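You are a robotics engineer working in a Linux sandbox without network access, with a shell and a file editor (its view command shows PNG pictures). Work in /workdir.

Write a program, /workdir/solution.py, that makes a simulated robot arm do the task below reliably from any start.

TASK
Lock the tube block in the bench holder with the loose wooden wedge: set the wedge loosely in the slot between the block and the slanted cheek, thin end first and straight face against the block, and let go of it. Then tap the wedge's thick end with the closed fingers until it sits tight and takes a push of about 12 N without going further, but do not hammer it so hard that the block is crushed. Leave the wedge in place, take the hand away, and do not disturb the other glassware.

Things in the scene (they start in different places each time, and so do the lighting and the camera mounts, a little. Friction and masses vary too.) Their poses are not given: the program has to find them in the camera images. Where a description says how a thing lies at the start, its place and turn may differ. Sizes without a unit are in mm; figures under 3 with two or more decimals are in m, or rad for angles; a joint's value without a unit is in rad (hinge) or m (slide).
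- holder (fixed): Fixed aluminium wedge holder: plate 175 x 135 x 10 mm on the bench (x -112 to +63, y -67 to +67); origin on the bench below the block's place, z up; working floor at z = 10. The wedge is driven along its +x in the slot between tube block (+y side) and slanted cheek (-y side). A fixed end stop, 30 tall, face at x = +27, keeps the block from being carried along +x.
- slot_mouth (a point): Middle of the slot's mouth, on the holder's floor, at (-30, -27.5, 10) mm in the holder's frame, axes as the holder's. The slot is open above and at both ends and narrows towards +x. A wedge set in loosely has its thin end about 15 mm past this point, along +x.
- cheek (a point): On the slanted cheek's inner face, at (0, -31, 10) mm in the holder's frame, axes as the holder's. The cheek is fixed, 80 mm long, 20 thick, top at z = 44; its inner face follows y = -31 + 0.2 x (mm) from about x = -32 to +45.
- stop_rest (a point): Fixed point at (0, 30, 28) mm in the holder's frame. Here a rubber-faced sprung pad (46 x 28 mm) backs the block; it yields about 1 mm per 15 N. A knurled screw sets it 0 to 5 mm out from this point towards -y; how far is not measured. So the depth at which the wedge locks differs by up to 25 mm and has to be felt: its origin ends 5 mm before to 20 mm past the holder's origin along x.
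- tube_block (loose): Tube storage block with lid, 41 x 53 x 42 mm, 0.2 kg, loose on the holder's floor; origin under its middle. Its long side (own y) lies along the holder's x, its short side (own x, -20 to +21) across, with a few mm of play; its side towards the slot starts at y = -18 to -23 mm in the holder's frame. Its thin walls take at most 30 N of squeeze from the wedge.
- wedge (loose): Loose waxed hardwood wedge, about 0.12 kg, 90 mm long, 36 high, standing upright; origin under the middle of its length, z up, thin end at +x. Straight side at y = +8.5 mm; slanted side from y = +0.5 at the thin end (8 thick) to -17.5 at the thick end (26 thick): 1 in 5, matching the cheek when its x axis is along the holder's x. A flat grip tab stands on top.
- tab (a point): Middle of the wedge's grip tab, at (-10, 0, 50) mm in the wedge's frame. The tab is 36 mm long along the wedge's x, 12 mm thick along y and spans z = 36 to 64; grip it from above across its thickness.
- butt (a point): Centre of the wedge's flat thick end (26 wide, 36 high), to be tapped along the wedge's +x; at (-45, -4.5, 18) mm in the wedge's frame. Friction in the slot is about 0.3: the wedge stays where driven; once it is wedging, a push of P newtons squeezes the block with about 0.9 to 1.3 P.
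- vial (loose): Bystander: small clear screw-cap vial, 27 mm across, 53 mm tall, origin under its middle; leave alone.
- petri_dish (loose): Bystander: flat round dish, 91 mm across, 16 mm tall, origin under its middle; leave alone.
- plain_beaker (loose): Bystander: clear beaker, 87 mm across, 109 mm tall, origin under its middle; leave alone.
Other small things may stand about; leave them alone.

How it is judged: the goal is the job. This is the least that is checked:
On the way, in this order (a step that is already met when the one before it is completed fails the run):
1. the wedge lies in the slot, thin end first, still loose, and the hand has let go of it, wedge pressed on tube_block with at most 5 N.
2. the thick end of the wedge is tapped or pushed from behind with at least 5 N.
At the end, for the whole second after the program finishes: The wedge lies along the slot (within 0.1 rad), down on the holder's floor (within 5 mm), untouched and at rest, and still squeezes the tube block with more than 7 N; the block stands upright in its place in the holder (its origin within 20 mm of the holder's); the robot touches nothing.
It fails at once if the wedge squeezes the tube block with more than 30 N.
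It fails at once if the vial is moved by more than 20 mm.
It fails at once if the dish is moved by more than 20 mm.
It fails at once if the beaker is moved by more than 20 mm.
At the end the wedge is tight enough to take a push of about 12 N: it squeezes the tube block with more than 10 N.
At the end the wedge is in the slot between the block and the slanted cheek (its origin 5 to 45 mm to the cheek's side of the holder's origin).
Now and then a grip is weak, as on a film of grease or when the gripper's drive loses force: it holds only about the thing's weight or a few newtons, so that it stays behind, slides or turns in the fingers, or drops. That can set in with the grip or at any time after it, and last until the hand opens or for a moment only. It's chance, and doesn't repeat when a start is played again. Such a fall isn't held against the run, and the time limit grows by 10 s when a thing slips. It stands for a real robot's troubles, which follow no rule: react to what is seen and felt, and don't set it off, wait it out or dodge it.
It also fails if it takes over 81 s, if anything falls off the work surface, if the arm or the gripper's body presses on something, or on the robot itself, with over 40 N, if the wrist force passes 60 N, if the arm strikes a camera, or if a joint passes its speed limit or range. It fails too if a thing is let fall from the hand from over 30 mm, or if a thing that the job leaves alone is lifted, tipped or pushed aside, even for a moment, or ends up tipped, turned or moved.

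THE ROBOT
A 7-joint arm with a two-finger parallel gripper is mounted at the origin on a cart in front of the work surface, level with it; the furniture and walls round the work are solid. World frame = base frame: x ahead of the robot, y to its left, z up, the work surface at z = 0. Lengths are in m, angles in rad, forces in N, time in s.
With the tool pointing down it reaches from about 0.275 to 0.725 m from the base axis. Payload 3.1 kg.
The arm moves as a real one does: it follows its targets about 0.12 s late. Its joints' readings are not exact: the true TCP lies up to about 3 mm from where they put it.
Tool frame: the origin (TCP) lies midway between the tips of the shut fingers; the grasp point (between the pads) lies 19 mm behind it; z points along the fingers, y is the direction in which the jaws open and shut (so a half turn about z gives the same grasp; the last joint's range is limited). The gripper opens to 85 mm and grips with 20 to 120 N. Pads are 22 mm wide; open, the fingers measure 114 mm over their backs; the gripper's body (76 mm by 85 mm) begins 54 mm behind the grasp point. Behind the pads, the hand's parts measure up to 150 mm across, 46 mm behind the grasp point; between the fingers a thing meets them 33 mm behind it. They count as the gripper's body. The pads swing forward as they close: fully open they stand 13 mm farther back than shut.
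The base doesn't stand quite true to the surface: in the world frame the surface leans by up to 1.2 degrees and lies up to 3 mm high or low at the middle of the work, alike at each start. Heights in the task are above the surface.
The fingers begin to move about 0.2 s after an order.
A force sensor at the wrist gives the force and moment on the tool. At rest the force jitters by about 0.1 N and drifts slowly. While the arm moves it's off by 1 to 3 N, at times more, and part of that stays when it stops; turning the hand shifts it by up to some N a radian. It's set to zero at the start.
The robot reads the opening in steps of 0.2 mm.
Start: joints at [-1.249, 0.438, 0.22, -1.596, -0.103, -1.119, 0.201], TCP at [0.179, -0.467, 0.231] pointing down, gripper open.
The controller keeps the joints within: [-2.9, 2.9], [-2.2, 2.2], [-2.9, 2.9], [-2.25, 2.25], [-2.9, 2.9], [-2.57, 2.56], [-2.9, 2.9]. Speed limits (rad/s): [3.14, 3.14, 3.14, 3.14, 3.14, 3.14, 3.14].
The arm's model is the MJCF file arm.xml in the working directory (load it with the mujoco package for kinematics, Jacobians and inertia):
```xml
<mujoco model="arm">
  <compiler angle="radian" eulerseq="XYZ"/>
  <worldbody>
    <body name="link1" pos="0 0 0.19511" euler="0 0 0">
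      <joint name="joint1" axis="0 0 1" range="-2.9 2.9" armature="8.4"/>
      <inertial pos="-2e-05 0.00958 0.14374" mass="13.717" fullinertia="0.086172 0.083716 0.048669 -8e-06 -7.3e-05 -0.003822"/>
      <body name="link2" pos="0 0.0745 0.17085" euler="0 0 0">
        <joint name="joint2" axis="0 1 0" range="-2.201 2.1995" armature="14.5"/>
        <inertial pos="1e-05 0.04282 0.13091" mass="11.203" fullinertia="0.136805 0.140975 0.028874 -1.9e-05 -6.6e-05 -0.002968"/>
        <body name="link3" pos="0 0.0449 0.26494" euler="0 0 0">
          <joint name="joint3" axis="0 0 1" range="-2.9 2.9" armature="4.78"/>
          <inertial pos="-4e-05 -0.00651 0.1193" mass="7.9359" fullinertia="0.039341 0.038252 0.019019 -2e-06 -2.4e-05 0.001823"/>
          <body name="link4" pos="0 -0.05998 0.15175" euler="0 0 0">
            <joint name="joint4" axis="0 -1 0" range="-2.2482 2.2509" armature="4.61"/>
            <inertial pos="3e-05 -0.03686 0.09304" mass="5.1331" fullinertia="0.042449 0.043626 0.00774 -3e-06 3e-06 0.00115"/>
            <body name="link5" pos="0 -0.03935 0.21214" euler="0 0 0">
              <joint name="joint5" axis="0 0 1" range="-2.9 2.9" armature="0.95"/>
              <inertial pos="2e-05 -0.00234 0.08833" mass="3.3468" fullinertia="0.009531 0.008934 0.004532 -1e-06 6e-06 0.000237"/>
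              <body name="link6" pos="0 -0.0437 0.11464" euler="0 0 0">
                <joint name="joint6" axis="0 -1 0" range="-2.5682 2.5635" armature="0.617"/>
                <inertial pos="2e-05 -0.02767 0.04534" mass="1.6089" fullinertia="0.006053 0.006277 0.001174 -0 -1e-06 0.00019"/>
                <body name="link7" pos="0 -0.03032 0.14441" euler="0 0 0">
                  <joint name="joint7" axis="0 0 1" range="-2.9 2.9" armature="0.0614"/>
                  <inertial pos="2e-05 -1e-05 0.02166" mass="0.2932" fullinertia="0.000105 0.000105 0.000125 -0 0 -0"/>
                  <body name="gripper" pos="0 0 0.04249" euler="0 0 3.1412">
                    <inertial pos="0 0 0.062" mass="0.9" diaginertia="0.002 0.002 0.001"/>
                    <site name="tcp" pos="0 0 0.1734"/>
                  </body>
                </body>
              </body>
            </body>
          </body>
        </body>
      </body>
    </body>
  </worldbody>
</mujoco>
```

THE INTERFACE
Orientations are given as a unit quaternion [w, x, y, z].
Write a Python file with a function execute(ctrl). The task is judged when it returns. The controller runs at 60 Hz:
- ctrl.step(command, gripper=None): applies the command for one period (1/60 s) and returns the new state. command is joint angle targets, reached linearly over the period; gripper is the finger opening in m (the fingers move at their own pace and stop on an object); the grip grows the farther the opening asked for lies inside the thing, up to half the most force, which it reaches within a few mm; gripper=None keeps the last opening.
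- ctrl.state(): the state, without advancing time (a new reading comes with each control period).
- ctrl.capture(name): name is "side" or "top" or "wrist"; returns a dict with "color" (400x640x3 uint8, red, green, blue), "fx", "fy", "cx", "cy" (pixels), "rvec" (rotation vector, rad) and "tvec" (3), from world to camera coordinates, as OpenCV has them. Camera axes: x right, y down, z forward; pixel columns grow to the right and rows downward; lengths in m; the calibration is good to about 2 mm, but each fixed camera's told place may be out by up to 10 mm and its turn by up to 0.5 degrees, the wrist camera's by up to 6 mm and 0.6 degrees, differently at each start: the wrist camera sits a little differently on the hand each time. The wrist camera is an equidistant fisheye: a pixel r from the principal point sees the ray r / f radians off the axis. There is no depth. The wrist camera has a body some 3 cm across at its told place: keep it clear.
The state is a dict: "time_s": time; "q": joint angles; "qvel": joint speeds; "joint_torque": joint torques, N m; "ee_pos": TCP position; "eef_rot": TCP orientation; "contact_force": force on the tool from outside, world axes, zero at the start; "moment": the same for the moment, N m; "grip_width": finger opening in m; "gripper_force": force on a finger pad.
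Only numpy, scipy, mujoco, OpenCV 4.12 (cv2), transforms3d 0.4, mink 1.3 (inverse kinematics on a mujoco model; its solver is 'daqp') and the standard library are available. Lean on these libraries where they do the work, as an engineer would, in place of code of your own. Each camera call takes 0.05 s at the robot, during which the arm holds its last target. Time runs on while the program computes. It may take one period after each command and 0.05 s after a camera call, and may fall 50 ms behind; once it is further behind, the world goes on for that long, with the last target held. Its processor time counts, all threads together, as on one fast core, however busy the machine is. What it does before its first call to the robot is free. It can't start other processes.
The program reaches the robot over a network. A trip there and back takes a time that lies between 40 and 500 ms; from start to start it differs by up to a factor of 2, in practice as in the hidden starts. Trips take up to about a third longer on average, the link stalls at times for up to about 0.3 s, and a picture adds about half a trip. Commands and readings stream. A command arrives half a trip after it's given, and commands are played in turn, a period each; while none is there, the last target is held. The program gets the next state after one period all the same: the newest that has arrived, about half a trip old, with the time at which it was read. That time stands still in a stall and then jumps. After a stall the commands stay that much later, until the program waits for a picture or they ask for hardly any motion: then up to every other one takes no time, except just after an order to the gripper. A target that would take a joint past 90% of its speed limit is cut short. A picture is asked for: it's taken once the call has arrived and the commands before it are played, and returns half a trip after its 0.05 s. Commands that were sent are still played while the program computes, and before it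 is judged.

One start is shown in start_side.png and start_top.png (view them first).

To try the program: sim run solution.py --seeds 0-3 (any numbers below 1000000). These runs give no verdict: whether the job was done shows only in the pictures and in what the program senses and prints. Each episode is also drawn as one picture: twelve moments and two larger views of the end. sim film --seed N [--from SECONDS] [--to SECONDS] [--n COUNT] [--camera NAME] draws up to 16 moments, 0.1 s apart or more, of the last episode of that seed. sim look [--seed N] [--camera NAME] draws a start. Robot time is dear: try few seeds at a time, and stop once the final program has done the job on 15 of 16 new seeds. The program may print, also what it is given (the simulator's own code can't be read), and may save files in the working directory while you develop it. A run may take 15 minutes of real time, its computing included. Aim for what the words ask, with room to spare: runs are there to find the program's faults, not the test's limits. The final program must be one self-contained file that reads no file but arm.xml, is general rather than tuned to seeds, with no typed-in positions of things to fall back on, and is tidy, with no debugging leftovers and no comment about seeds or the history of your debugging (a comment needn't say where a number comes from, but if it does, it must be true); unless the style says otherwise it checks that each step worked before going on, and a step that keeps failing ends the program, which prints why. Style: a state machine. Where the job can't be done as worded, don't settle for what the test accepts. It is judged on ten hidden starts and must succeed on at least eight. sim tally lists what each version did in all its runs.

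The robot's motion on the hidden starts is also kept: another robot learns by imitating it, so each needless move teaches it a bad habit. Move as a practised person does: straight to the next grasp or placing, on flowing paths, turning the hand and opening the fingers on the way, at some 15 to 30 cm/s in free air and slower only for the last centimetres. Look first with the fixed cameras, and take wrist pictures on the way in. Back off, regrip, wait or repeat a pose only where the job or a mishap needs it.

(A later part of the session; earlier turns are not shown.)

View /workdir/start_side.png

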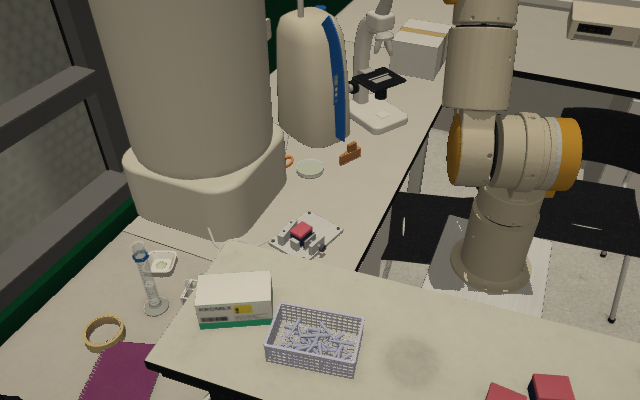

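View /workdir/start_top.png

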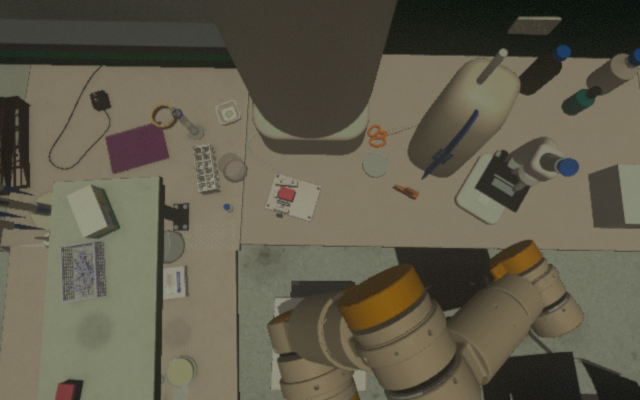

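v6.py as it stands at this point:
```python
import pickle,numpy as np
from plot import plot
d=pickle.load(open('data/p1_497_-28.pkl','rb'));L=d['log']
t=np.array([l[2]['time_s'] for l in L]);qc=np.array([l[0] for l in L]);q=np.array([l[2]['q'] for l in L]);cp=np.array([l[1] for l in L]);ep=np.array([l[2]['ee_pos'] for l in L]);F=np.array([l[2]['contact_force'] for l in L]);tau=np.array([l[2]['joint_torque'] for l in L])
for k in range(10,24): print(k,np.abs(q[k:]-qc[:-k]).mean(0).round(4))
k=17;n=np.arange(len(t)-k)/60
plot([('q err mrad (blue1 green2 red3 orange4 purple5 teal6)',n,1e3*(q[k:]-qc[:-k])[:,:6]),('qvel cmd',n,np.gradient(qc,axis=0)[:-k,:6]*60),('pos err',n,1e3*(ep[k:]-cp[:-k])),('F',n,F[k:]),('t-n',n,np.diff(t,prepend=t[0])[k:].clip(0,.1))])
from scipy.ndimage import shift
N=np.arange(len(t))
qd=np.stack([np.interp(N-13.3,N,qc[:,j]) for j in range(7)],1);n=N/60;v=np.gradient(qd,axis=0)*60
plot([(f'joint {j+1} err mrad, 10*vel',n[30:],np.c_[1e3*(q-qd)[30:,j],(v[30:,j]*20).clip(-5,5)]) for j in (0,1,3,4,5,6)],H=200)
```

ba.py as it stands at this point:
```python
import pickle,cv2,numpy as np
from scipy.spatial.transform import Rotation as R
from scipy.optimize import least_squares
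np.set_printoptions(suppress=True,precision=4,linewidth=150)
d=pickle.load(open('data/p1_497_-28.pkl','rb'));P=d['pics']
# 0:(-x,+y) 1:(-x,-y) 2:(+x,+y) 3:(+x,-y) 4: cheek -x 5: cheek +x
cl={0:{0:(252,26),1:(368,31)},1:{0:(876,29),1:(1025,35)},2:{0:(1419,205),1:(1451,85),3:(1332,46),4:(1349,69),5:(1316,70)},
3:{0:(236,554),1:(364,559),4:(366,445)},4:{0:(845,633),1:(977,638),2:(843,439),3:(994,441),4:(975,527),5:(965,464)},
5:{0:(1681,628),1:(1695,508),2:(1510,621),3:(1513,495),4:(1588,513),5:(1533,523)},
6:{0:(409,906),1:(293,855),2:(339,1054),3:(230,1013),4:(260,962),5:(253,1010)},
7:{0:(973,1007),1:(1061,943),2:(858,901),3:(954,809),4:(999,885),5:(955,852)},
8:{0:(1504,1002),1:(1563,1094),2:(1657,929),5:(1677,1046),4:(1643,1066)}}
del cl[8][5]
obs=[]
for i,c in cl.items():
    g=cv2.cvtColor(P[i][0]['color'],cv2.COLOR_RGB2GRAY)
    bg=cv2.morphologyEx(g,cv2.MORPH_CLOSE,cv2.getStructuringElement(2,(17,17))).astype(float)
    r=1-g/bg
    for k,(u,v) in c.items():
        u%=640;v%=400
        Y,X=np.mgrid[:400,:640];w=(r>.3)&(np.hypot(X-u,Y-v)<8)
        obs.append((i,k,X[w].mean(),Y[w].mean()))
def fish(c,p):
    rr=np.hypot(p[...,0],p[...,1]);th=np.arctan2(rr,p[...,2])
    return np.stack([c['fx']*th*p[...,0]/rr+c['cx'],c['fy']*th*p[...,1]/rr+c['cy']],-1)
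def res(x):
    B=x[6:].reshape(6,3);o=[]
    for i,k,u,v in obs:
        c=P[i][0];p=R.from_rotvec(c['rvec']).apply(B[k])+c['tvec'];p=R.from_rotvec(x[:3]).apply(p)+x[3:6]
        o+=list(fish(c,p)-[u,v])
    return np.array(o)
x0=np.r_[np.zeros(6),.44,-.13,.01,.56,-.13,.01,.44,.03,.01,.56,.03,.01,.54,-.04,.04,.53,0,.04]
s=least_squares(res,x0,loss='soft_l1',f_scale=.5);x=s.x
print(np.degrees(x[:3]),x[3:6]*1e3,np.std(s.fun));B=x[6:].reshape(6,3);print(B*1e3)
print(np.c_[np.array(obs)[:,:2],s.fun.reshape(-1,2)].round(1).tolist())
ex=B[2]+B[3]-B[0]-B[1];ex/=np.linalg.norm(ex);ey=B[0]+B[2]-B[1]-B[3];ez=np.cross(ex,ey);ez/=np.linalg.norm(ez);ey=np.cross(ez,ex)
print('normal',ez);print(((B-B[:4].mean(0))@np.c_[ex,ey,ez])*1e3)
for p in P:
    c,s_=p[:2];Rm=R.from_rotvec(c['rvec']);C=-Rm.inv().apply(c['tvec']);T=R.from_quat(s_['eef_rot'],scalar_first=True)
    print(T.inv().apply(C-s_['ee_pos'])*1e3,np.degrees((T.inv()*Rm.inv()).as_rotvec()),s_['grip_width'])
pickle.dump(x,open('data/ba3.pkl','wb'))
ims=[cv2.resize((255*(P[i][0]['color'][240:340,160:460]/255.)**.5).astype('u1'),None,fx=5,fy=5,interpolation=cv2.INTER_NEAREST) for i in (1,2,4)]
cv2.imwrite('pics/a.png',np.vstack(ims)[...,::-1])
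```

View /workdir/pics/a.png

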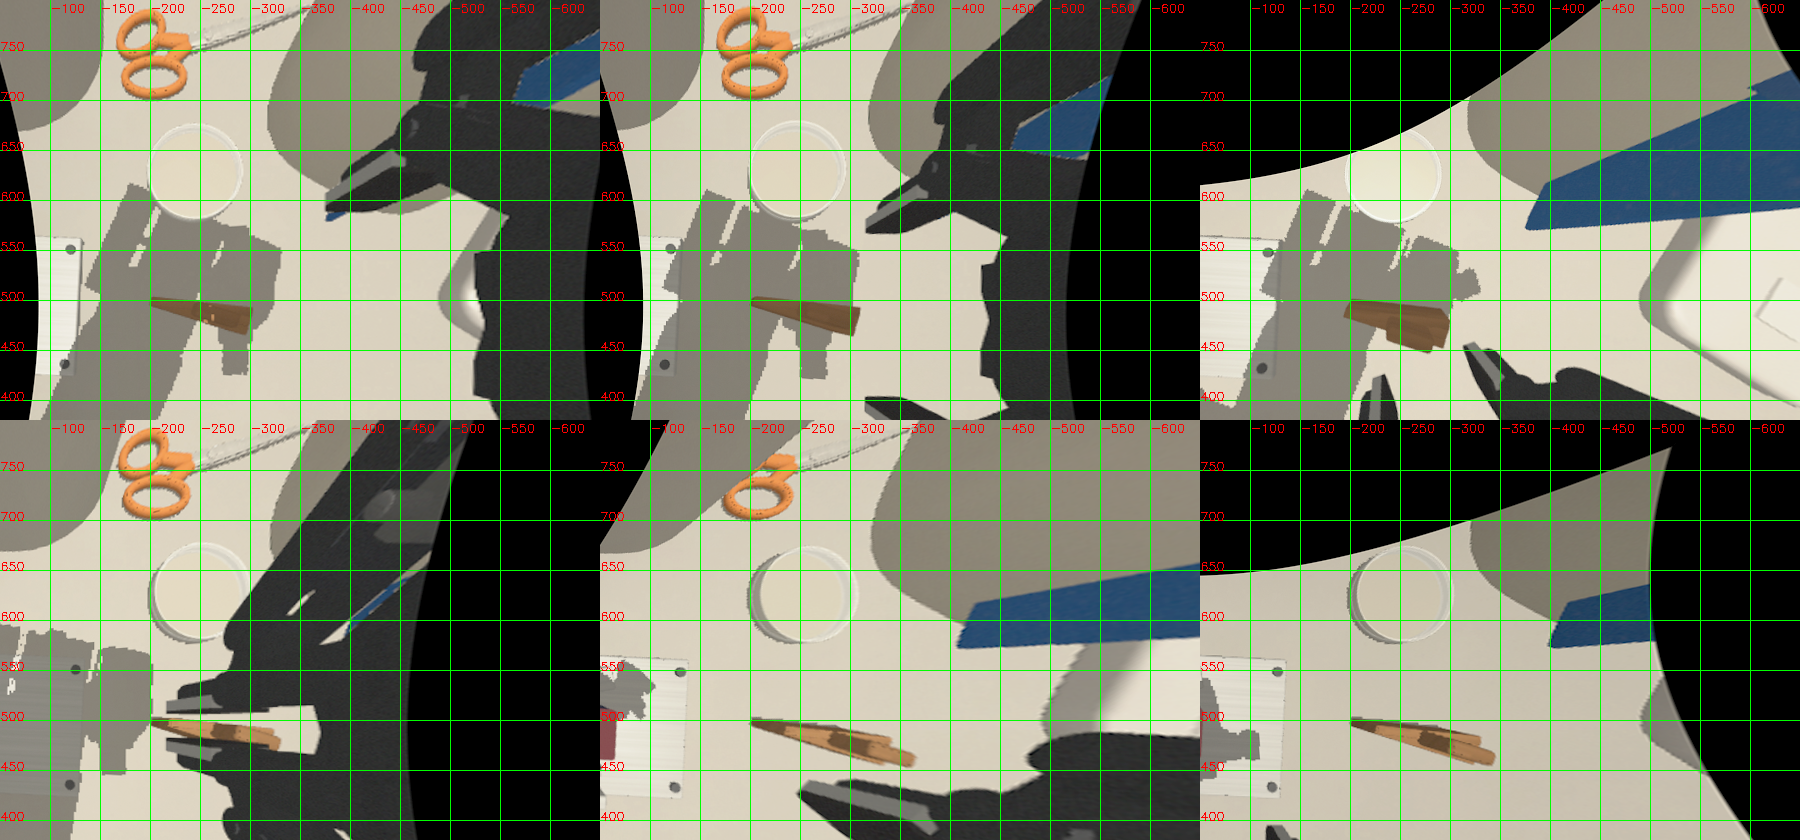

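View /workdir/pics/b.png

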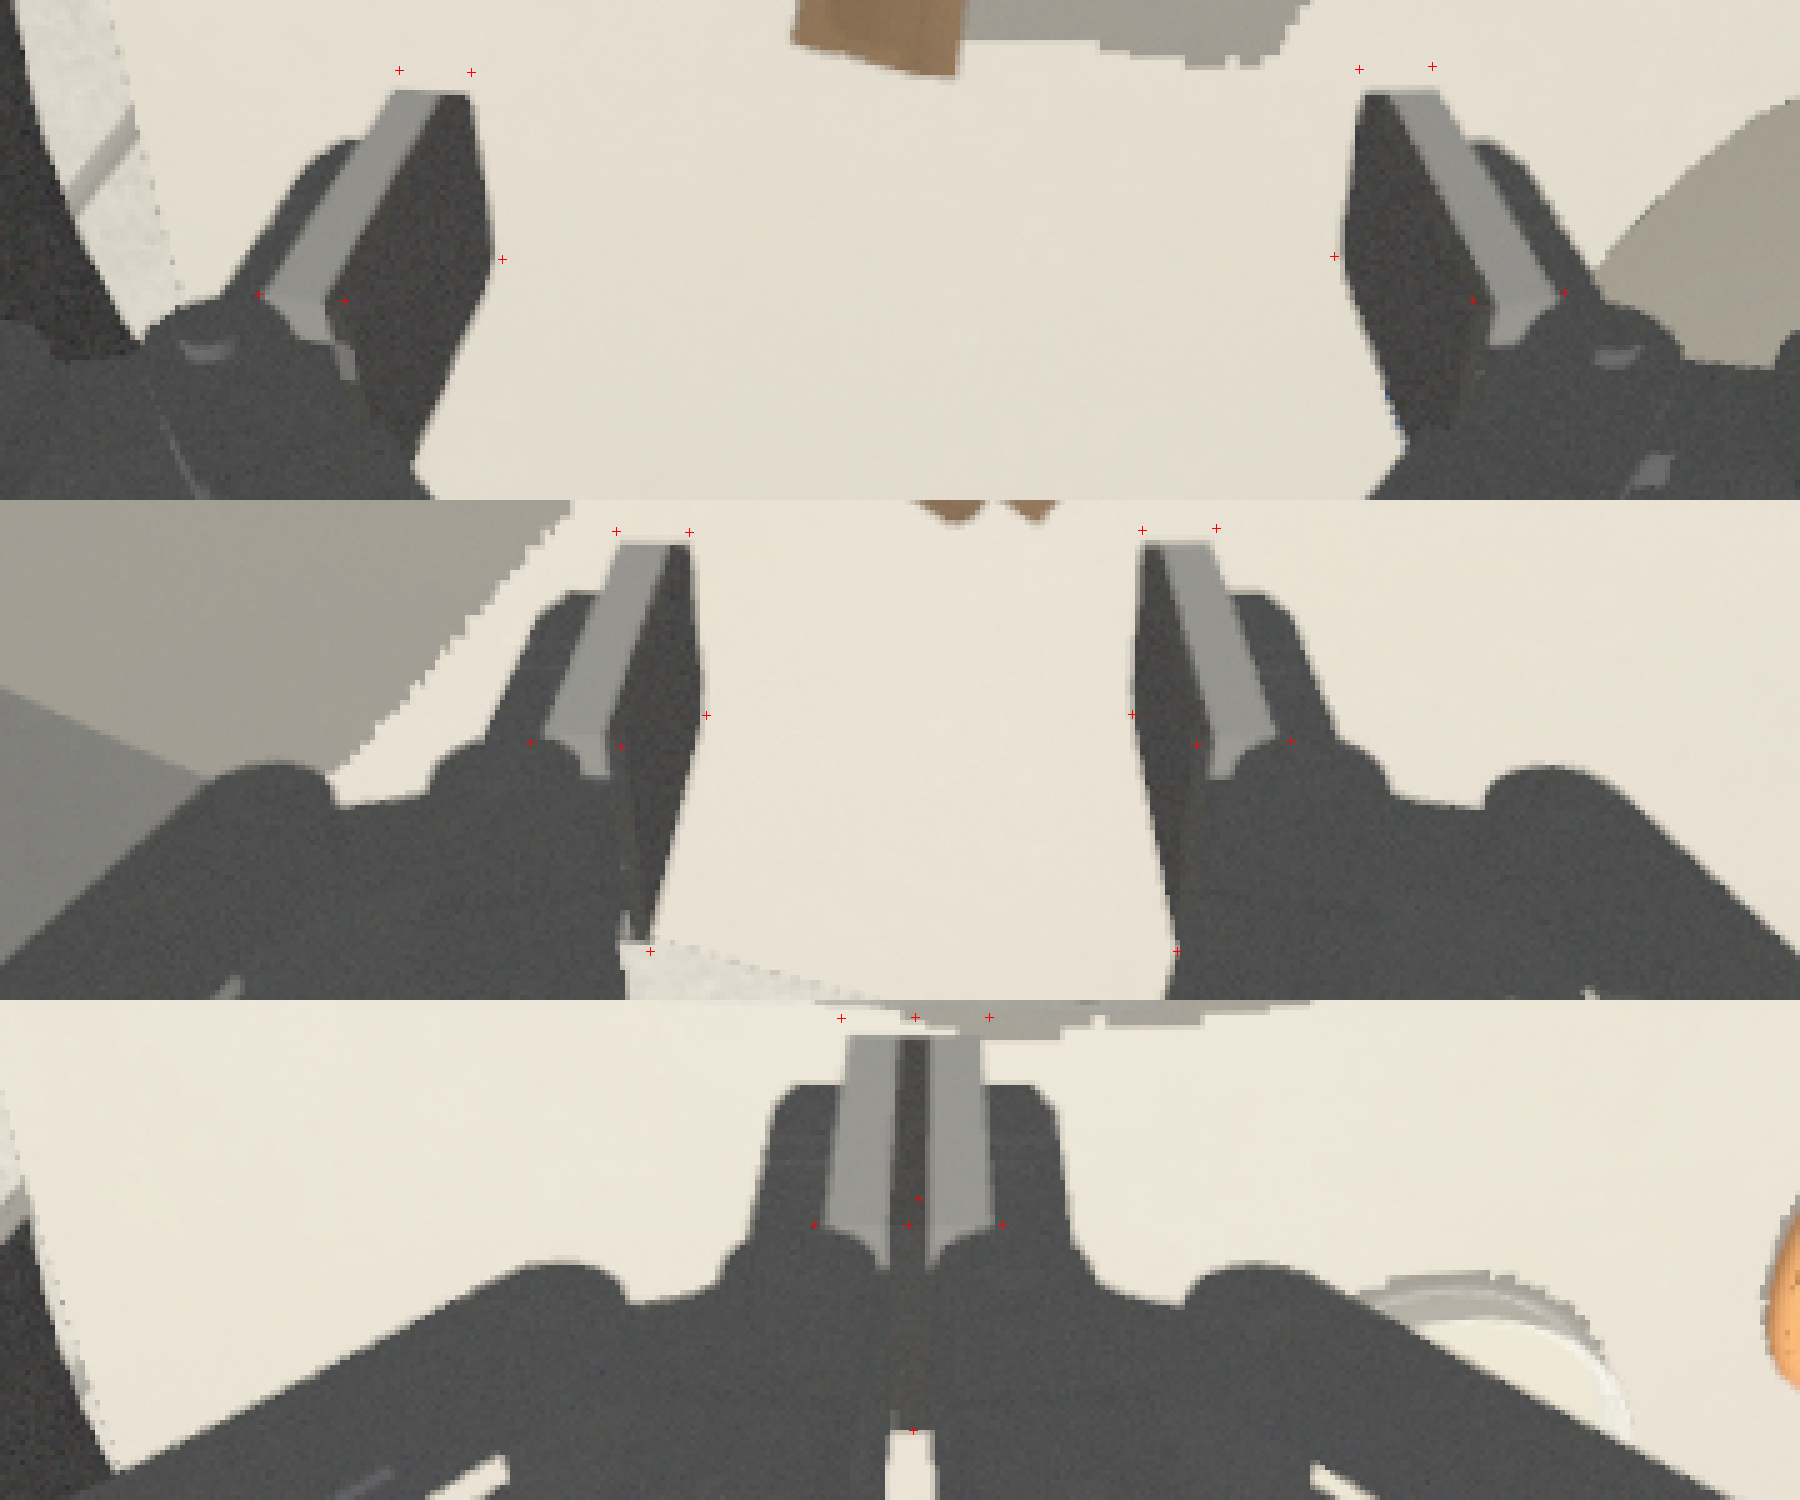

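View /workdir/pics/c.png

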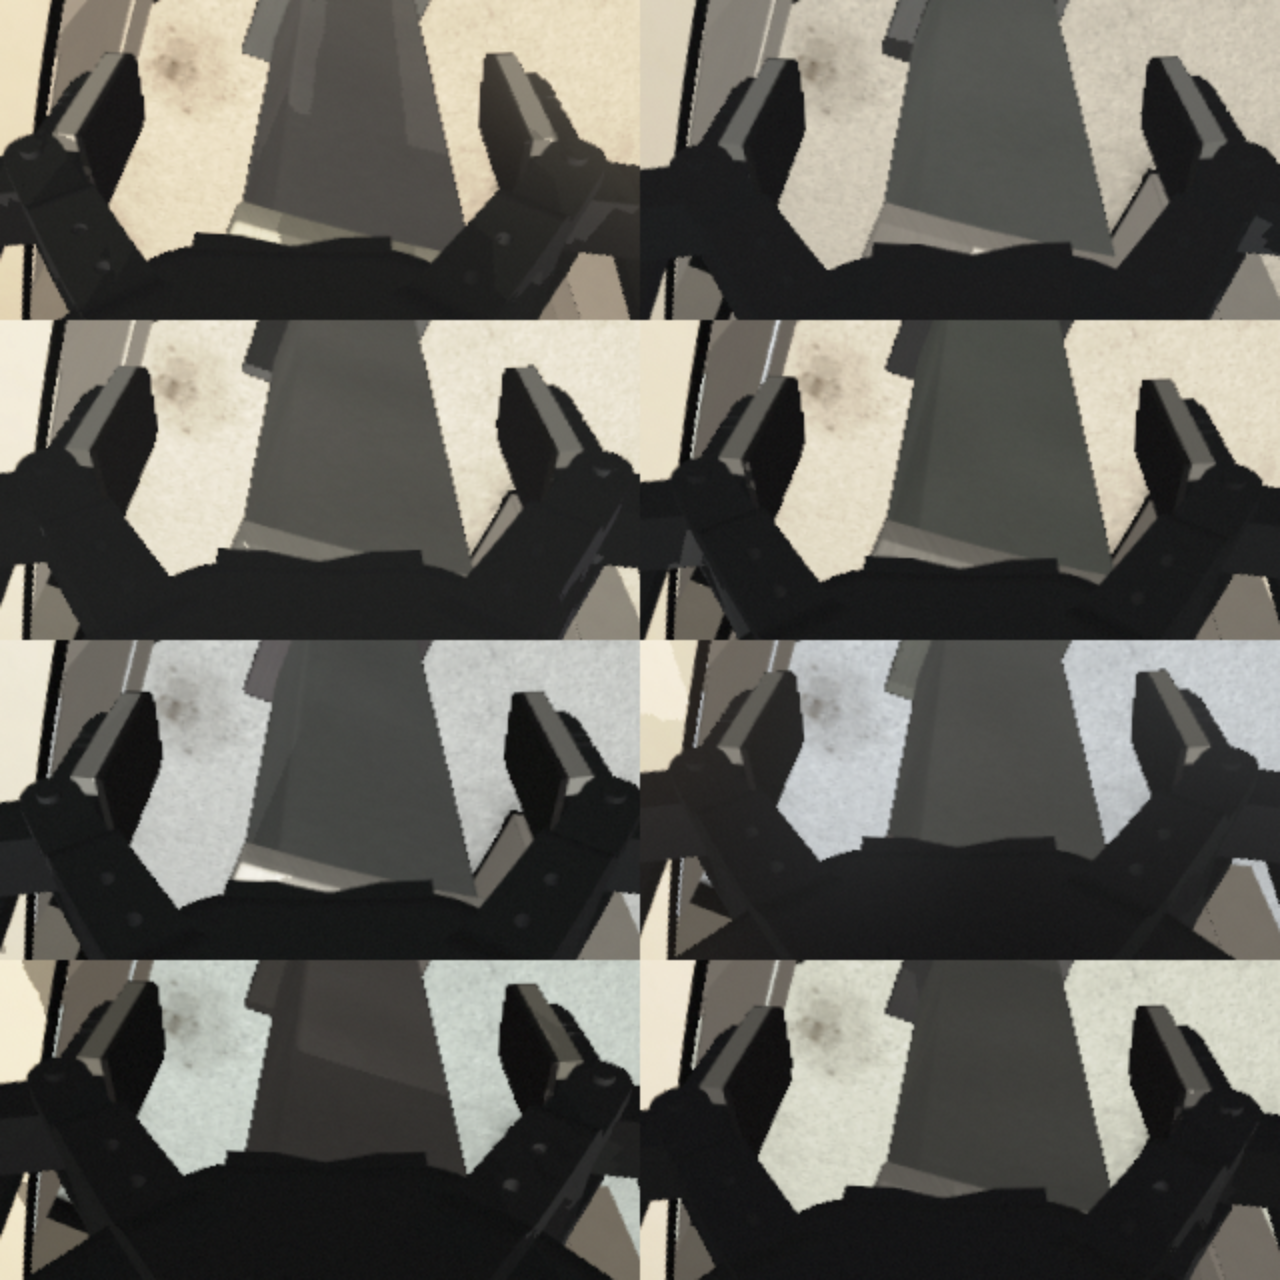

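```bash
cd /workdir; cat > v9.py <<'E'
import numpy as np,mujoco,mink,time
from scipy.spatial.transform import Rotation as R
m=mujoco.MjModel.from_xml_path('arm.xml');cfg=mink.Configuration(m)
task=mink.FrameTask('tcp','site',1,0.5,lm_damping=1e-3);post=mink.PostureTask(m,[0,0,.01,0,0,0,0])
for P in ([.57,-.15,.05],[.58,.12,.03],[.37,-.32,.04]):
  for q3 in (-.3,0,.22,.35,.5):
    post.set_target(np.r_[0,0,q3,0,0,0,0]);cfg.update(np.array([-.2,.7,q3,-1.4,0,-1,-1.8]))
    task.set_target(mink.SE3.from_rotation_and_translation(mink.SO3.from_matrix(R.from_euler('ZYX',[1.57,0,np.pi]).as_matrix()),np.array(P)))
    t=time.time()
    for k in range(10): cfg.integrate_inplace(mink.solve_ik(cfg,[task,post],1/60,'daqp',1e-5),1/60)
    R6=cfg.data.xmat[6].reshape(3,3)
    print(P,q3,cfg.q.round(2),'housing axis',R6[:,1].round(2),'elbow',cfg.data.xpos[4].round(2),round(time.time()-t,4))
E
python v9.py
```

```text
[0.57, -0.15, 0.05] -0.3 [-0.03  1.05 -0.3  -1.18  0.32 -0.96 -1.94] housing axis [ 0.36  0.93 -0.  ] elbow [0.35 0.05 0.59] 0.0042
[0.57, -0.15, 0.05] 0 [-0.17  0.93  0.   -1.33 -0.   -0.89 -1.74] housing axis [ 0.16  0.99 -0.  ] elbow [0.34 0.   0.62] 0.0031
[0.57, -0.15, 0.05] 0.22 [-0.3   0.86  0.22 -1.44 -0.22 -0.87 -1.58] housing axis [0.01 1.   0.  ] elbow [ 0.33 -0.04  0.63] 0.0031
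[0.57, -0.15, 0.05] 0.35 [-0.38  0.83  0.35 -1.51 -0.34 -0.86 -1.48] housing axis [-0.09  1.    0.  ] elbow [ 0.32 -0.06  0.63] 0.0032
[0.57, -0.15, 0.05] 0.5 [-0.48  0.8   0.5  -1.59 -0.47 -0.87 -1.37] housing axis [-0.19  0.98  0.  ] elbow [ 0.31 -0.09  0.63] 0.003
[0.58, 0.12, 0.03] -0.3 [ 0.43  1.09 -0.3  -1.17  0.33 -0.93 -1.48] housing axis [-0.09  1.   -0.  ] elbow [0.3  0.21 0.58] 0.0029
[0.58, 0.12, 0.03] 0 [ 0.3   0.96  0.   -1.32 -0.   -0.86 -1.27] housing axis [-0.29  0.96 -0.  ] elbow [0.31 0.16 0.6 ] 0.0027
[0.58, 0.12, 0.03] 0.22 [ 0.17  0.89  0.22 -1.44 -0.23 -0.83 -1.11] housing axis [-0.45  0.89  0.  ] elbow [0.32 0.12 0.62] 0.0031
[0.58, 0.12, 0.03] 0.35 [ 0.08  0.87  0.35 -1.51 -0.36 -0.83 -1.01] housing axis [-0.53  0.85  0.  ] elbow [0.32 0.09 0.62] 0.0028
[0.58, 0.12, 0.03] 0.5 [-0.02  0.84  0.5  -1.59 -0.5  -0.84 -0.89] housing axis [-0.63  0.78  0.  ] elbow [0.33 0.06 0.62] 0.0028
[0.37, -0.32, 0.04] -0.3 [-0.43  0.91 -0.3  -1.57  0.36 -0.72 -2.46] housing axis [ 0.78  0.63 -0.  ] elbow [ 0.31 -0.07  0.64] 0.0029
[0.37, -0.32, 0.04] 0 [-0.6   0.78 -0.   -1.73  0.   -0.64 -2.17] housing axis [0.57 0.82 0.  ] elbow [ 0.27 -0.12  0.66] 0.0028
[0.37, -0.32, 0.04] 0.22 [-0.76  0.71  0.22 -1.85 -0.25 -0.61 -1.95] housing axis [0.37 0.93 0.  ] elbow [ 0.25 -0.15  0.67] 0.0028
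[0.37, -0.32, 0.04] 0.35 [-0.86  0.68  0.35 -1.92 -0.39 -0.61 -1.83] housing axis [0.25 0.97 0.  ] elbow [ 0.23 -0.17  0.68] 0.0028
[0.37, -0.32, 0.04] 0.5 [-0.97  0.66  0.5  -2.   -0.53 -0.62 -1.69] housing axis [0.12 0.99 0.  ] elbow [ 0.21 -0.19  0.68] 0.003
```

```bash
cd /workdir; cat > solution.py <<'E'
"""Lock the tube block in its holder with the wooden wedge.

A state machine (class Job) finds the parts with the top camera, refines their poses with the
wrist camera on the way in, sets the wedge loosely in the slot and taps it tight by feel.

Units are m, rad, N and s. Poses of things are 4x4 matrices. The hand's targets are 6-vectors:
TCP position, yaw, and the lean off the vertical as a rotation vector about world x and y.
"""
from collections import Counter, deque

import cv2
import mink
import mujoco
import numpy as np
from scipy.optimize import least_squares
from scipy.spatial.transform import Rotation

MM = 1e-3
DEG = np.pi / 180
DT = 1 / 60
inv = np.linalg.inv


class Failed(Exception):
    """The job cannot go on; the message says why."""


# ---------------------------------------------------------------- geometry

def frame(xyz=(0, 0, 0), turn=(0, 0, 0)):
    """Pose from a position and a rotation vector."""
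    pose = np.eye(4)
    pose[:3, :3] = cv2.Rodrigues(np.array(turn, float))[0]
    pose[:3, 3] = xyz
    return pose


def apply(pose, points):
    return np.asarray(points) @ pose[:3, :3].T + pose[:3, 3]


def heading(pose):
    return np.arctan2(pose[1, 0], pose[0, 0])


def wrap(angle):
    return (angle + np.pi) % (2 * np.pi) - np.pi


def level(pose):
    """The pose with its tilt taken out."""
    return frame(pose[:3, 3], (0, 0, heading(pose)))


def box(xs, ys, zs):
    return np.array([(x, y, z) for x in xs for y in ys for z in zs], float)


POINT_DOWN = frame(turn=(np.pi, 0, 0))


def hand_pose(target):
    return frame(target[:3], (target[4], target[5], 0)) @ frame(turn=(0, 0, target[3])) @ POINT_DOWN


def hand_target(pose):
    up = -pose[:3, 2]
    lean = np.array([-up[1], up[0], 0]) / np.sinc(np.arccos(np.clip(up[2], -1, 1)) / np.pi)
    yaw = heading(frame(turn=-lean) @ pose)
    # Of the equivalent yaws, take the one nearest the middle of the last joint's range.
    bearing = np.arctan2(pose[1, 3], pose[0, 3])
    return np.array([*pose[:3, 3], bearing + wrap(yaw - bearing), *lean[:2]])


# ---------------------------------------------------------------- the parts, in their own frames

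WEDGE_BODY = MM * np.array([(x, y, z) for z in (0, 36) for x, y in
                            ((45, 8.5), (45, 0.5), (-45, -17.5), (-45, 8.5))])
WEDGE_PARTS = (WEDGE_BODY, MM * box((-28, 8), (-6, 6), (36, 64)))
WEDGE_CENTRE = MM * np.array([-8.5, -1, 22])
BUTT = MM * np.array([-45, -4.5, 18])

FLOOR = 10 * MM
LID_TOP = 52 * MM
CHEEK_Y, CHEEK_SLOPE = -31 * MM, 0.2
# The holder's dark bolt heads, measured in wrist pictures: four on the plate, two on the cheek.
BOLTS = MM * np.array([(-103.6, 56.3, 11.8), (-103.6, -55.4, 11.8), (53.6, 56.3, 11.8),
                       (53.7, -58.2, 11.8), (-11.2, -44.5, 44.6), (29.3, -36.3, 44.6)])
BOLT_RADII = MM * np.array([4.9, 4.9, 4.9, 4.9, 3.4, 3.4])

# Outline of the inner face of a fully open pad as the wrist camera sees it, in the tool frame.
PAD_EDGES = MM * np.array([
    [(9.0, 43.2, -13.4), (9.0, 48.6, -13.4)],
    [(-9.0, 42.8, -13.4), (6.0, 42.8, -13.4)],
    [(-11.6, 42.8, -40.0), (-11.6, 42.8, -18.0)]])


# ---------------------------------------------------------------- pictures

class Picture:
    """A colour picture together with its camera's model."""

    def __init__(self, shot, fisheye=False):
        self.rgb = shot["color"]
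        self.focal = np.array([shot["fx"], shot["fy"]])
        self.centre = np.array([shot["cx"], shot["cy"]])
        self.pose = inv(frame(np.ravel(shot["tvec"]), np.ravel(shot["rvec"])))
        self.fisheye = fisheye
        self.hand_parts = []    # convex world shapes that hide what lies behind them
        self.log = np.log(self.rgb.astype(np.float32) + 3)
        self.grey = cv2.cvtColor(self.rgb, cv2.COLOR_RGB2GRAY).astype(np.float32)

    def pixels(self, points):
        p = apply(inv(self.pose), points)
        if not self.fisheye:
            return p[..., :2] / p[..., 2:] * self.focal + self.centre
        off = np.linalg.norm(p[..., :2], axis=-1, keepdims=True) + 1e-12
        return p[..., :2] / off * np.arctan2(off, p[..., 2:]) * self.focal + self.centre

    def rays(self, pixels):
        """Unit viewing directions in the camera's frame."""
        xy = (np.asarray(pixels, float) - self.centre) / self.focal
        off = np.linalg.norm(xy, axis=-1, keepdims=True) + 1e-12
        angle = off if self.fisheye else np.arctan(off)
        return np.concatenate([xy / off * np.sin(angle), np.cos(angle)], -1)

    def at_height(self, pixels, z):
        rays, eye = self.rays(pixels) @ self.pose[:3, :3].T, self.pose[:3, 3]
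        return eye + rays * (z - eye[2]) / rays[..., 2:]

    def sample(self, pixels):
        uv = pixels.astype(np.float32)
        return cv2.remap(self.grey, uv[..., 0], uv[..., 1], cv2.INTER_LINEAR,
                         borderMode=cv2.BORDER_REPLICATE)

    def outside(self, rays, parts):
        """Signed distance, in pixels, of each ray from the outline of some convex world shapes."""
        to_camera, nearest = inv(self.pose), np.full(len(rays), np.inf)
        for part in parts:
            p = apply(to_camera, part)
            flat = p[:, :2] / np.maximum(p[:, 2:], 1e-3)
            hull = p[cv2.convexHull(flat.astype(np.float32), returnPoints=False).ravel()]
            normals = np.cross(np.roll(hull, -1, 0), hull)
            normals /= np.linalg.norm(normals, axis=1, keepdims=True) + 1e-15
            nearest = np.minimum(nearest, (rays @ normals.T).max(1))
        return nearest * self.focal[0]

    def in_view(self, pixels):
        inside = ((pixels > 1.5) & (pixels < np.array(self.grey.shape[::-1]) - 2.5)).all(1)
        return inside & (self.outside(self.rays(pixels), self.hand_parts) > 2.5)

    def blobs(self, colour):
        """Pixel outlines of the red or the wood-brown patches."""
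        red_green = self.log[..., 0] - self.log[..., 1]
        green_blue = self.log[..., 1] - self.log[..., 2]
        red_green -= np.median(red_green[::8, ::8])     # takes out the tint of the light
        green_blue -= np.median(green_blue[::8, ::8])
        if colour == "red":
            mask = (red_green > 0.35) & (green_blue < 0.3 * red_green - 0.1)
        else:
            mask = ((red_green + green_blue > 0.36) & (red_green > 0.13)
                    & (green_blue > 0.35 * red_green))
        found = cv2.findContours(mask.astype(np.uint8), cv2.RETR_EXTERNAL, cv2.CHAIN_APPROX_NONE)[0]
        return [c[:, 0].astype(float) for c in found if cv2.contourArea(c) >= 20]

    def footprint(self, outline, z):
        """Centre, long side, short side and direction of an outline laid on the level z."""
        points = self.at_height(outline, z)[:, :2]
        centre, sides, angle = cv2.minAreaRect((points / MM).astype(np.float32))
        along = angle * DEG + (np.pi / 2 if sides[1] > sides[0] else 0)
        return np.array([*centre, z / MM]) * MM, max(sides) * MM, min(sides) * MM, along


def within_reach(point):
    return 0.25 < np.hypot(*point[:2]) < 0.74


def calibrate_wrist(picture, mount):
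    """The wrist camera's true pose on the hand, from where it sees the fully open pads."""
    share = np.linspace(0, 1, 10)[:, None, None]
    edge = (PAD_EDGES[:, 0] + share * (PAD_EDGES[:, 1] - PAD_EDGES[:, 0])).reshape(-1, 3)
    along = np.tile(PAD_EDGES[:, 1] - PAD_EDGES[:, 0], (len(share), 1))
    mirror = np.array([1, -1, 1])
    points = np.vstack([edge, edge * mirror])
    picture.pose = mount
    tangent = picture.pixels(points + 0.01 * np.vstack([along, along * mirror])) - picture.pixels(points)
    normal = tangent[:, ::-1] * (1, -1) / np.linalg.norm(tangent, axis=1, keepdims=True)
    pad_middle = np.repeat([(0, 46, -30), (0, -46, -30)], len(edge), 0) * MM
    normal *= np.sign(((picture.pixels(points) - picture.pixels(pad_middle)) * normal).sum(1))[:, None]

    def contrast(pixels, reach):
        return picture.sample(pixels + reach * normal) - picture.sample(pixels - reach * normal)

    def seen(x):
        picture.pose = frame(x[:3]) @ mount @ frame(turn=x[3:])
        return picture.pixels(points)

    shifts = box(*[np.arange(-8, 8.1, 1.6) * MM] * 3)
    scores = np.clip(contrast(picture.pixels(points - shifts[:, None]), 2.5), -40, 40).mean(1)
    x = np.r_[shifts[scores.argmax()], 0, 0, 0]
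    prior = 0.2 / np.repeat([4 * MM, 0.3 * DEG], 3)
    for span in (5, 2.5):
        offsets = np.arange(-span, span + 0.1, 0.25)[:, None]
        start = seen(x)
        profile = contrast(start + offsets[..., None] * normal, 1.0)
        weight = np.maximum(profile - 0.5 * profile.max(0), 0) + 1e-9
        found = start + ((weight * offsets).sum(0) / weight.sum(0))[:, None] * normal
        fit = least_squares(lambda x: np.r_[((seen(x) - found) * normal).sum(1), prior * x], x,
                            x_scale=1 / prior, loss="soft_l1", f_scale=0.4, max_nfev=8)
        x = fit.x
    if np.median(np.abs(fit.fun[:-6])) > 0.8:
        return None
    return frame(x[:3]) @ mount @ frame(turn=x[3:])


def bolt_map(picture, plane, half, step, radius):
    """How much each place on a square of `plane` looks like a dark disc, from 0 to 1."""
    ticks = np.arange(-half, half + step / 2, step)
    x, y = np.meshgrid(ticks, ticks)
    places = apply(plane, np.stack([x, y, 0 * x], -1))
    image = cv2.GaussianBlur(np.log(picture.sample(picture.pixels(places)) + 3), (0, 0), 0.8)
    gy, gx = np.gradient(image)
    # Capping the gradient lets a bolt count the same in light, in shade and on a shadow's edge.
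    size = np.maximum(np.hypot(gx, gy), 0.25 * step / radius)
    n = int(radius / step + 3)
    u, v = np.meshgrid(np.arange(-n, n + 1), np.arange(-n, n + 1))
    distance = np.hypot(u, v) + 1e-6
    ring = np.exp(-0.5 * ((distance - radius / step) / 0.8) ** 2)
    ring /= ring.sum()
    score = (cv2.filter2D(gx / size, -1, ring * u / distance)
             + cv2.filter2D(gy / size, -1, ring * v / distance))
    return score, places


def find_holder(picture):
    """Rough pose of the holder: the plate's four bolts, looked for round the block's red lid."""
    best, holder = 0.3, None
    half, step = 135 * MM, 1.5 * MM
    for outline in picture.blobs("red"):
        lid, length, width, _ = picture.footprint(outline, LID_TOP)
        if not (within_reach(lid) and 35 * MM < length < 80 * MM and width > 25 * MM):
            continue
        score, _ = bolt_map(picture, frame((*lid[:2], BOLTS[0, 2])), half, step, BOLT_RADII[0])
        poses = box(np.arange(-6, 7) * step, np.arange(-6, 7) * step, np.arange(360) * DEG)
        bolts = (poses[:, :1] + 1j * poses[:, 1:2]
                 + np.exp(1j * poses[:, 2:]) * (BOLTS[:4, 0] + 1j * BOLTS[:4, 1]))
        rows, columns = (np.rint((part + half) / step).astype(int) for part in (bolts.imag, bolts.real))
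        total = score[rows, columns].mean(1)
        if total.max() > best:
            x, y, yaw = poses[total.argmax()]
            best, holder = total.max(), frame((lid[0] + x, lid[1] + y, 0), (0, 0, yaw))
    return holder


def refine_holder(picture, rough):
    """Pose of the holder from its bolts in a wrist picture, or None if too few are seen."""
    half, step = 30 * MM, 0.6 * MM
    maps = [bolt_map(picture, rough @ frame(bolt), half, step, radius)
            for bolt, radius in zip(BOLTS, BOLT_RADII)]
    slack = 10
    agreement = sum(cv2.dilate(np.maximum(score, 0) ** 2, np.ones((2 * slack + 1,) * 2))
                    for score, _ in maps)
    agreement = cv2.blur(agreement, (slack + 1,) * 2)
    row, column = np.unravel_index(agreement.argmax(), agreement.shape)
    window = np.s_[max(row - slack, 0):row + slack + 1, max(column - slack, 0):column + slack + 1]
    bolts, pixels = [], []
    for bolt, (score, places) in zip(BOLTS, maps):
        score, places = score[window], places[window]
        peak = places.reshape(-1, 3)[score.argmax()]
        weight = np.maximum(score - 0.7 * score.max(), 0) * (np.linalg.norm(places - peak, axis=2) < 3 * MM)
        if score.max() > 0.5:
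            bolts.append(bolt)
            pixels.append(picture.pixels(np.tensordot(weight, places) / weight.sum()))
    prior = 0.3 / np.array([20 * MM, 20 * MM, 5 * MM, 0.7 * DEG, 0.7 * DEG, 3 * DEG])
    while len(bolts) >= 3:
        fit = least_squares(
            lambda x: np.r_[(picture.pixels(apply(rough @ frame(x[:3], x[3:]), bolts)) - pixels).ravel(),
                            prior * x], np.zeros(6), x_scale=1 / prior, max_nfev=8)
        errors = np.hypot(*fit.fun[:-6].reshape(-1, 2).T)
        if errors.max() < 1.2:
            return rough @ frame(fit.x[:3], fit.x[3:])
        del bolts[errors.argmax()], pixels[errors.argmax()]
    return None


def block_side(picture, holder):
    """The holder-frame y of the block's side towards the slot, or None if the lid is not seen."""
    for outline in sorted(picture.blobs("red"), key=len, reverse=True):
        lid = apply(inv(holder), picture.at_height(outline, holder[2, 3] + LID_TOP))
        if np.hypot(*lid[:, :2].mean(0)) < 25 * MM:
            return np.percentile(lid[:, 1], 10)
    return None


def fit_wedge(picture, outline, guess, spread, rounds=12):
    """Fit the wedge's silhouette to an outline.

    `spread` says how far the guess may be out: along and about the world's axes turned to the
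    wedge's heading. Returns the pose and the mean misfit in pixels.
    """
    outline = outline[picture.in_view(outline)]
    if len(outline) < 15:
        return guess, np.inf
    rays = picture.rays(outline[::1 + len(outline) // 150])
    pivot = frame(apply(guess, WEDGE_CENTRE), (0, 0, heading(guess)))
    rest = inv(pivot) @ guess
    free = np.flatnonzero(spread)

    def pose(x):
        change = np.zeros(6)
        change[free] = x * np.array(spread)[free]
        return pivot @ frame(change[:3], change[3:]) @ rest

    def misfit(x):
        wedge = pose(x)
        # An outline runs through the patch's outermost pixels, half a pixel inside its edge.
        return np.r_[picture.outside(rays, [apply(wedge, part) for part in WEDGE_PARTS]) + 0.5, x]

    fit = least_squares(misfit, np.zeros(len(free)), loss="soft_l1", max_nfev=rounds,
                        diff_step=None, xtol=1e-3, ftol=1e-3)
    return pose(fit.x), np.abs(fit.fun[:len(rays)]).mean()


def find_wedge(picture):
    """Rough pose of the wedge standing on the bench, or None."""
    best, wedge = 0.8, None
    for outline in picture.blobs("wood"):
        centre, length, width, along = picture.footprint(outline, WEDGE_CENTRE[2])
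        if not (within_reach(centre) and 65 * MM < length < 140 * MM and width < 70 * MM):
            continue
        for yaw in (along, along + np.pi):
            guess = frame((*centre[:2], 0), (0, 0, yaw))
            pose, misfit = fit_wedge(picture, outline, guess, (20 * MM, 20 * MM, 0, 0, 0, 20 * DEG))
            if misfit < best:
                best, wedge = misfit, pose
    return wedge


def refine_wedge(picture, guess, spread):
    """Pose of the wedge that a wrist picture shows near `guess`, or None."""
    expected = picture.pixels(apply(guess, WEDGE_CENTRE))
    near = [o for o in picture.blobs("wood") if np.linalg.norm(o - expected, axis=1).min() < 50]
    if not near:
        return None
    pose, misfit = fit_wedge(picture, max(near, key=len), guess, spread, 25)
    return pose if misfit < 1.0 else None
E
cat > t1.py <<'E'
import pickle,glob,time,numpy as np,cv2
from solution import *
np.set_printoptions(suppress=True,precision=2,linewidth=150)
def tool(s):
    T=np.eye(4);T[:3,:3]=Rotation.from_quat(s['eef_rot'],scalar_first=True).as_matrix();T[:3,3]=s['ee_pos'];return T
def show(T): return None if T is None else np.r_[T[:3,3]*1e3,Rotation.from_matrix(T[:3,:3]).as_euler('xyz',degrees=True)]
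if __name__=='__main__':
  xs=[]
  for f in sorted(glob.glob('data/p0*')):
    d=pickle.load(open(f,'rb'));t=time.process_time()
    w=Picture(d['wrist'],True);mount=inv(tool(d['state']))@w.pose
    M=calibrate_wrist(w,mount);t1=time.process_time()
    top=Picture(d['top']);H=find_holder(top);t2=time.process_time();W=find_wedge(top);t3=time.process_time()
    x=np.r_[(M[:3,3]-mount[:3,3])*1e3,show(inv(mount)@M)[3:]];xs.append(x)
    print(x,show(H),show(W),np.array([t1-t,t2-t1,t3-t2]))
  print(np.mean(xs,0),np.std(xs,0))
  d=pickle.load(open('data/p1_497_-28.pkl','rb'));P=d['pics'];top=Picture(d['top']);H=find_holder(top);W=find_wedge(top)
  x=pickle.load(open('data/ba3.pkl','rb'));C=inv(frame(x[3:6],x[:3]));Mb=mount@C;print('BA',(Mb[:3,3]-mount[:3,3])*1e3,show(C)[3:])
  M=calibrate_wrist(Picture(P[1][0],True),mount);print('pads',(M[:3,3]-mount[:3,3])*1e3,show(inv(mount)@M)[3:])
  print(show(H),show(W))
  for p in P:
    w=Picture(p[0],True);w.pose=w.pose@inv(mount)@M;t=time.process_time();h=refine_holder(w,H);t1=time.process_time();ww=refine_wedge(w,W,(.02,.02,.004,0,0,.2));t2=time.process_time()
    print(show(h),None if h is None else block_side(w,h),show(ww),round(t1-t,3),round(t2-t1,3))
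E
OMP_NUM_THREADS=1 OPENBLAS_NUM_THREADS=1 python t1.py
```

```text
[ 1.34  5.13  0.37  0.81 -0.35  0.32] [487.14 162.15   0.     0.     0.    96.  ] [ 482.14 -357.42    0.      0.      0.     75.3 ] [0.04 0.06 0.02]
[ 1.85 -2.62  0.9   1.02  0.32  0.26] [513.03  61.22   0.     0.     0.    74.  ] [ 603.07 -112.89    0.      0.      0.     39.69] [0.03 0.05 0.02]
[-3.68 -0.65  0.43  1.94  0.14 -0.02] [498.89 -24.82   0.     0.     0.    88.  ] [ 491.22 -251.86    0.      0.      0.     72.81] [0.03 0.08 0.02]
[ 2.92 -0.91 -1.89  1.2  -0.11 -0.4 ] [508.19 105.29   0.     0.     0.    76.  ] [ 456.52 -206.84    0.      0.      0.     50.35] [0.03 0.05 0.02]
[-1.48 -3.52  2.94  1.19  0.53 -0.17] [445.89 113.78   0.     0.     0.    83.  ] [ 479.57 -290.86    0.      0.      0.     95.26] [0.03 0.05 0.02]
[-2.56 -1.69 -5.54  1.04  0.47 -0.08] [483.29 117.7    0.     0.     0.    75.  ] [ 498.8  -152.9     0.      0.      0.     69.88] [0.03 0.05 0.02]
[-4.34 -1.18 -3.07  0.51 -0.22 -0.35] [523.29  55.83   0.     0.     0.    80.  ] [ 526.68 -132.06    0.      0.      0.     54.6 ] [0.03 0.05 0.02]
[-1.32  2.67  0.38  1.05 -0.35  0.35] [476.17  77.97   0.     0.     0.    80.  ] [ 496.97 -174.09    0.      0.      0.     58.07] [0.03 0.05 0.02]
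[-0.91 -0.35 -0.68  1.1   0.05 -0.01] [2.5  2.68 2.5  0.38 0.34 0.28]
BA [ 0.79 -0.6   1.98] [0.06 0.21 0.34]
pads [-2.96 -0.27  0.45] [1.68 0.01 0.14]
[498.89 -24.82   0.     0.     0.    88.  ] [ 491.22 -251.86    0.      0.      0.     72.81]
None None [ 488.66 -239.95   -3.6     0.      0.     72.72] 0.026 0.016
None None [ 489.08 -242.22   -3.77    0.      0.     72.72] 0.026 0.023
[500.56 -14.05  -0.64  -0.66  -0.36  87.37] -0.022149662546606975 [ 490.23 -242.7    -5.35    0.      0.     72.74] 0.031 0.02
None None None 0.04 0.021
[498.3  -15.33  -2.55   0.26  -1.    87.2 ] -0.020259925277292545 None 0.031 0.002
[502.39 -17.33  -4.56  -1.17  -0.08  87.21] -0.02130212850647395 [ 492.26 -248.7    -6.52    0.      0.     72.26] 0.03 0.014
[501.04 -21.07  -4.62  -0.7    1.38  87.21] -0.0200285370863454 None 0.031 0.002
[501.   -14.88  -4.14  -0.46  -1.12  87.13] -0.021353115931919308 [ 489.86 -250.86  -13.55    0.      0.     72.2 ] 0.031 0.015
[496.53 -16.51  -5.29   1.19  -0.51  87.25] -0.018721553723971728 [ 513.34 -372.45 -127.19    0.      0.     76.26] 0.03 0.031
```

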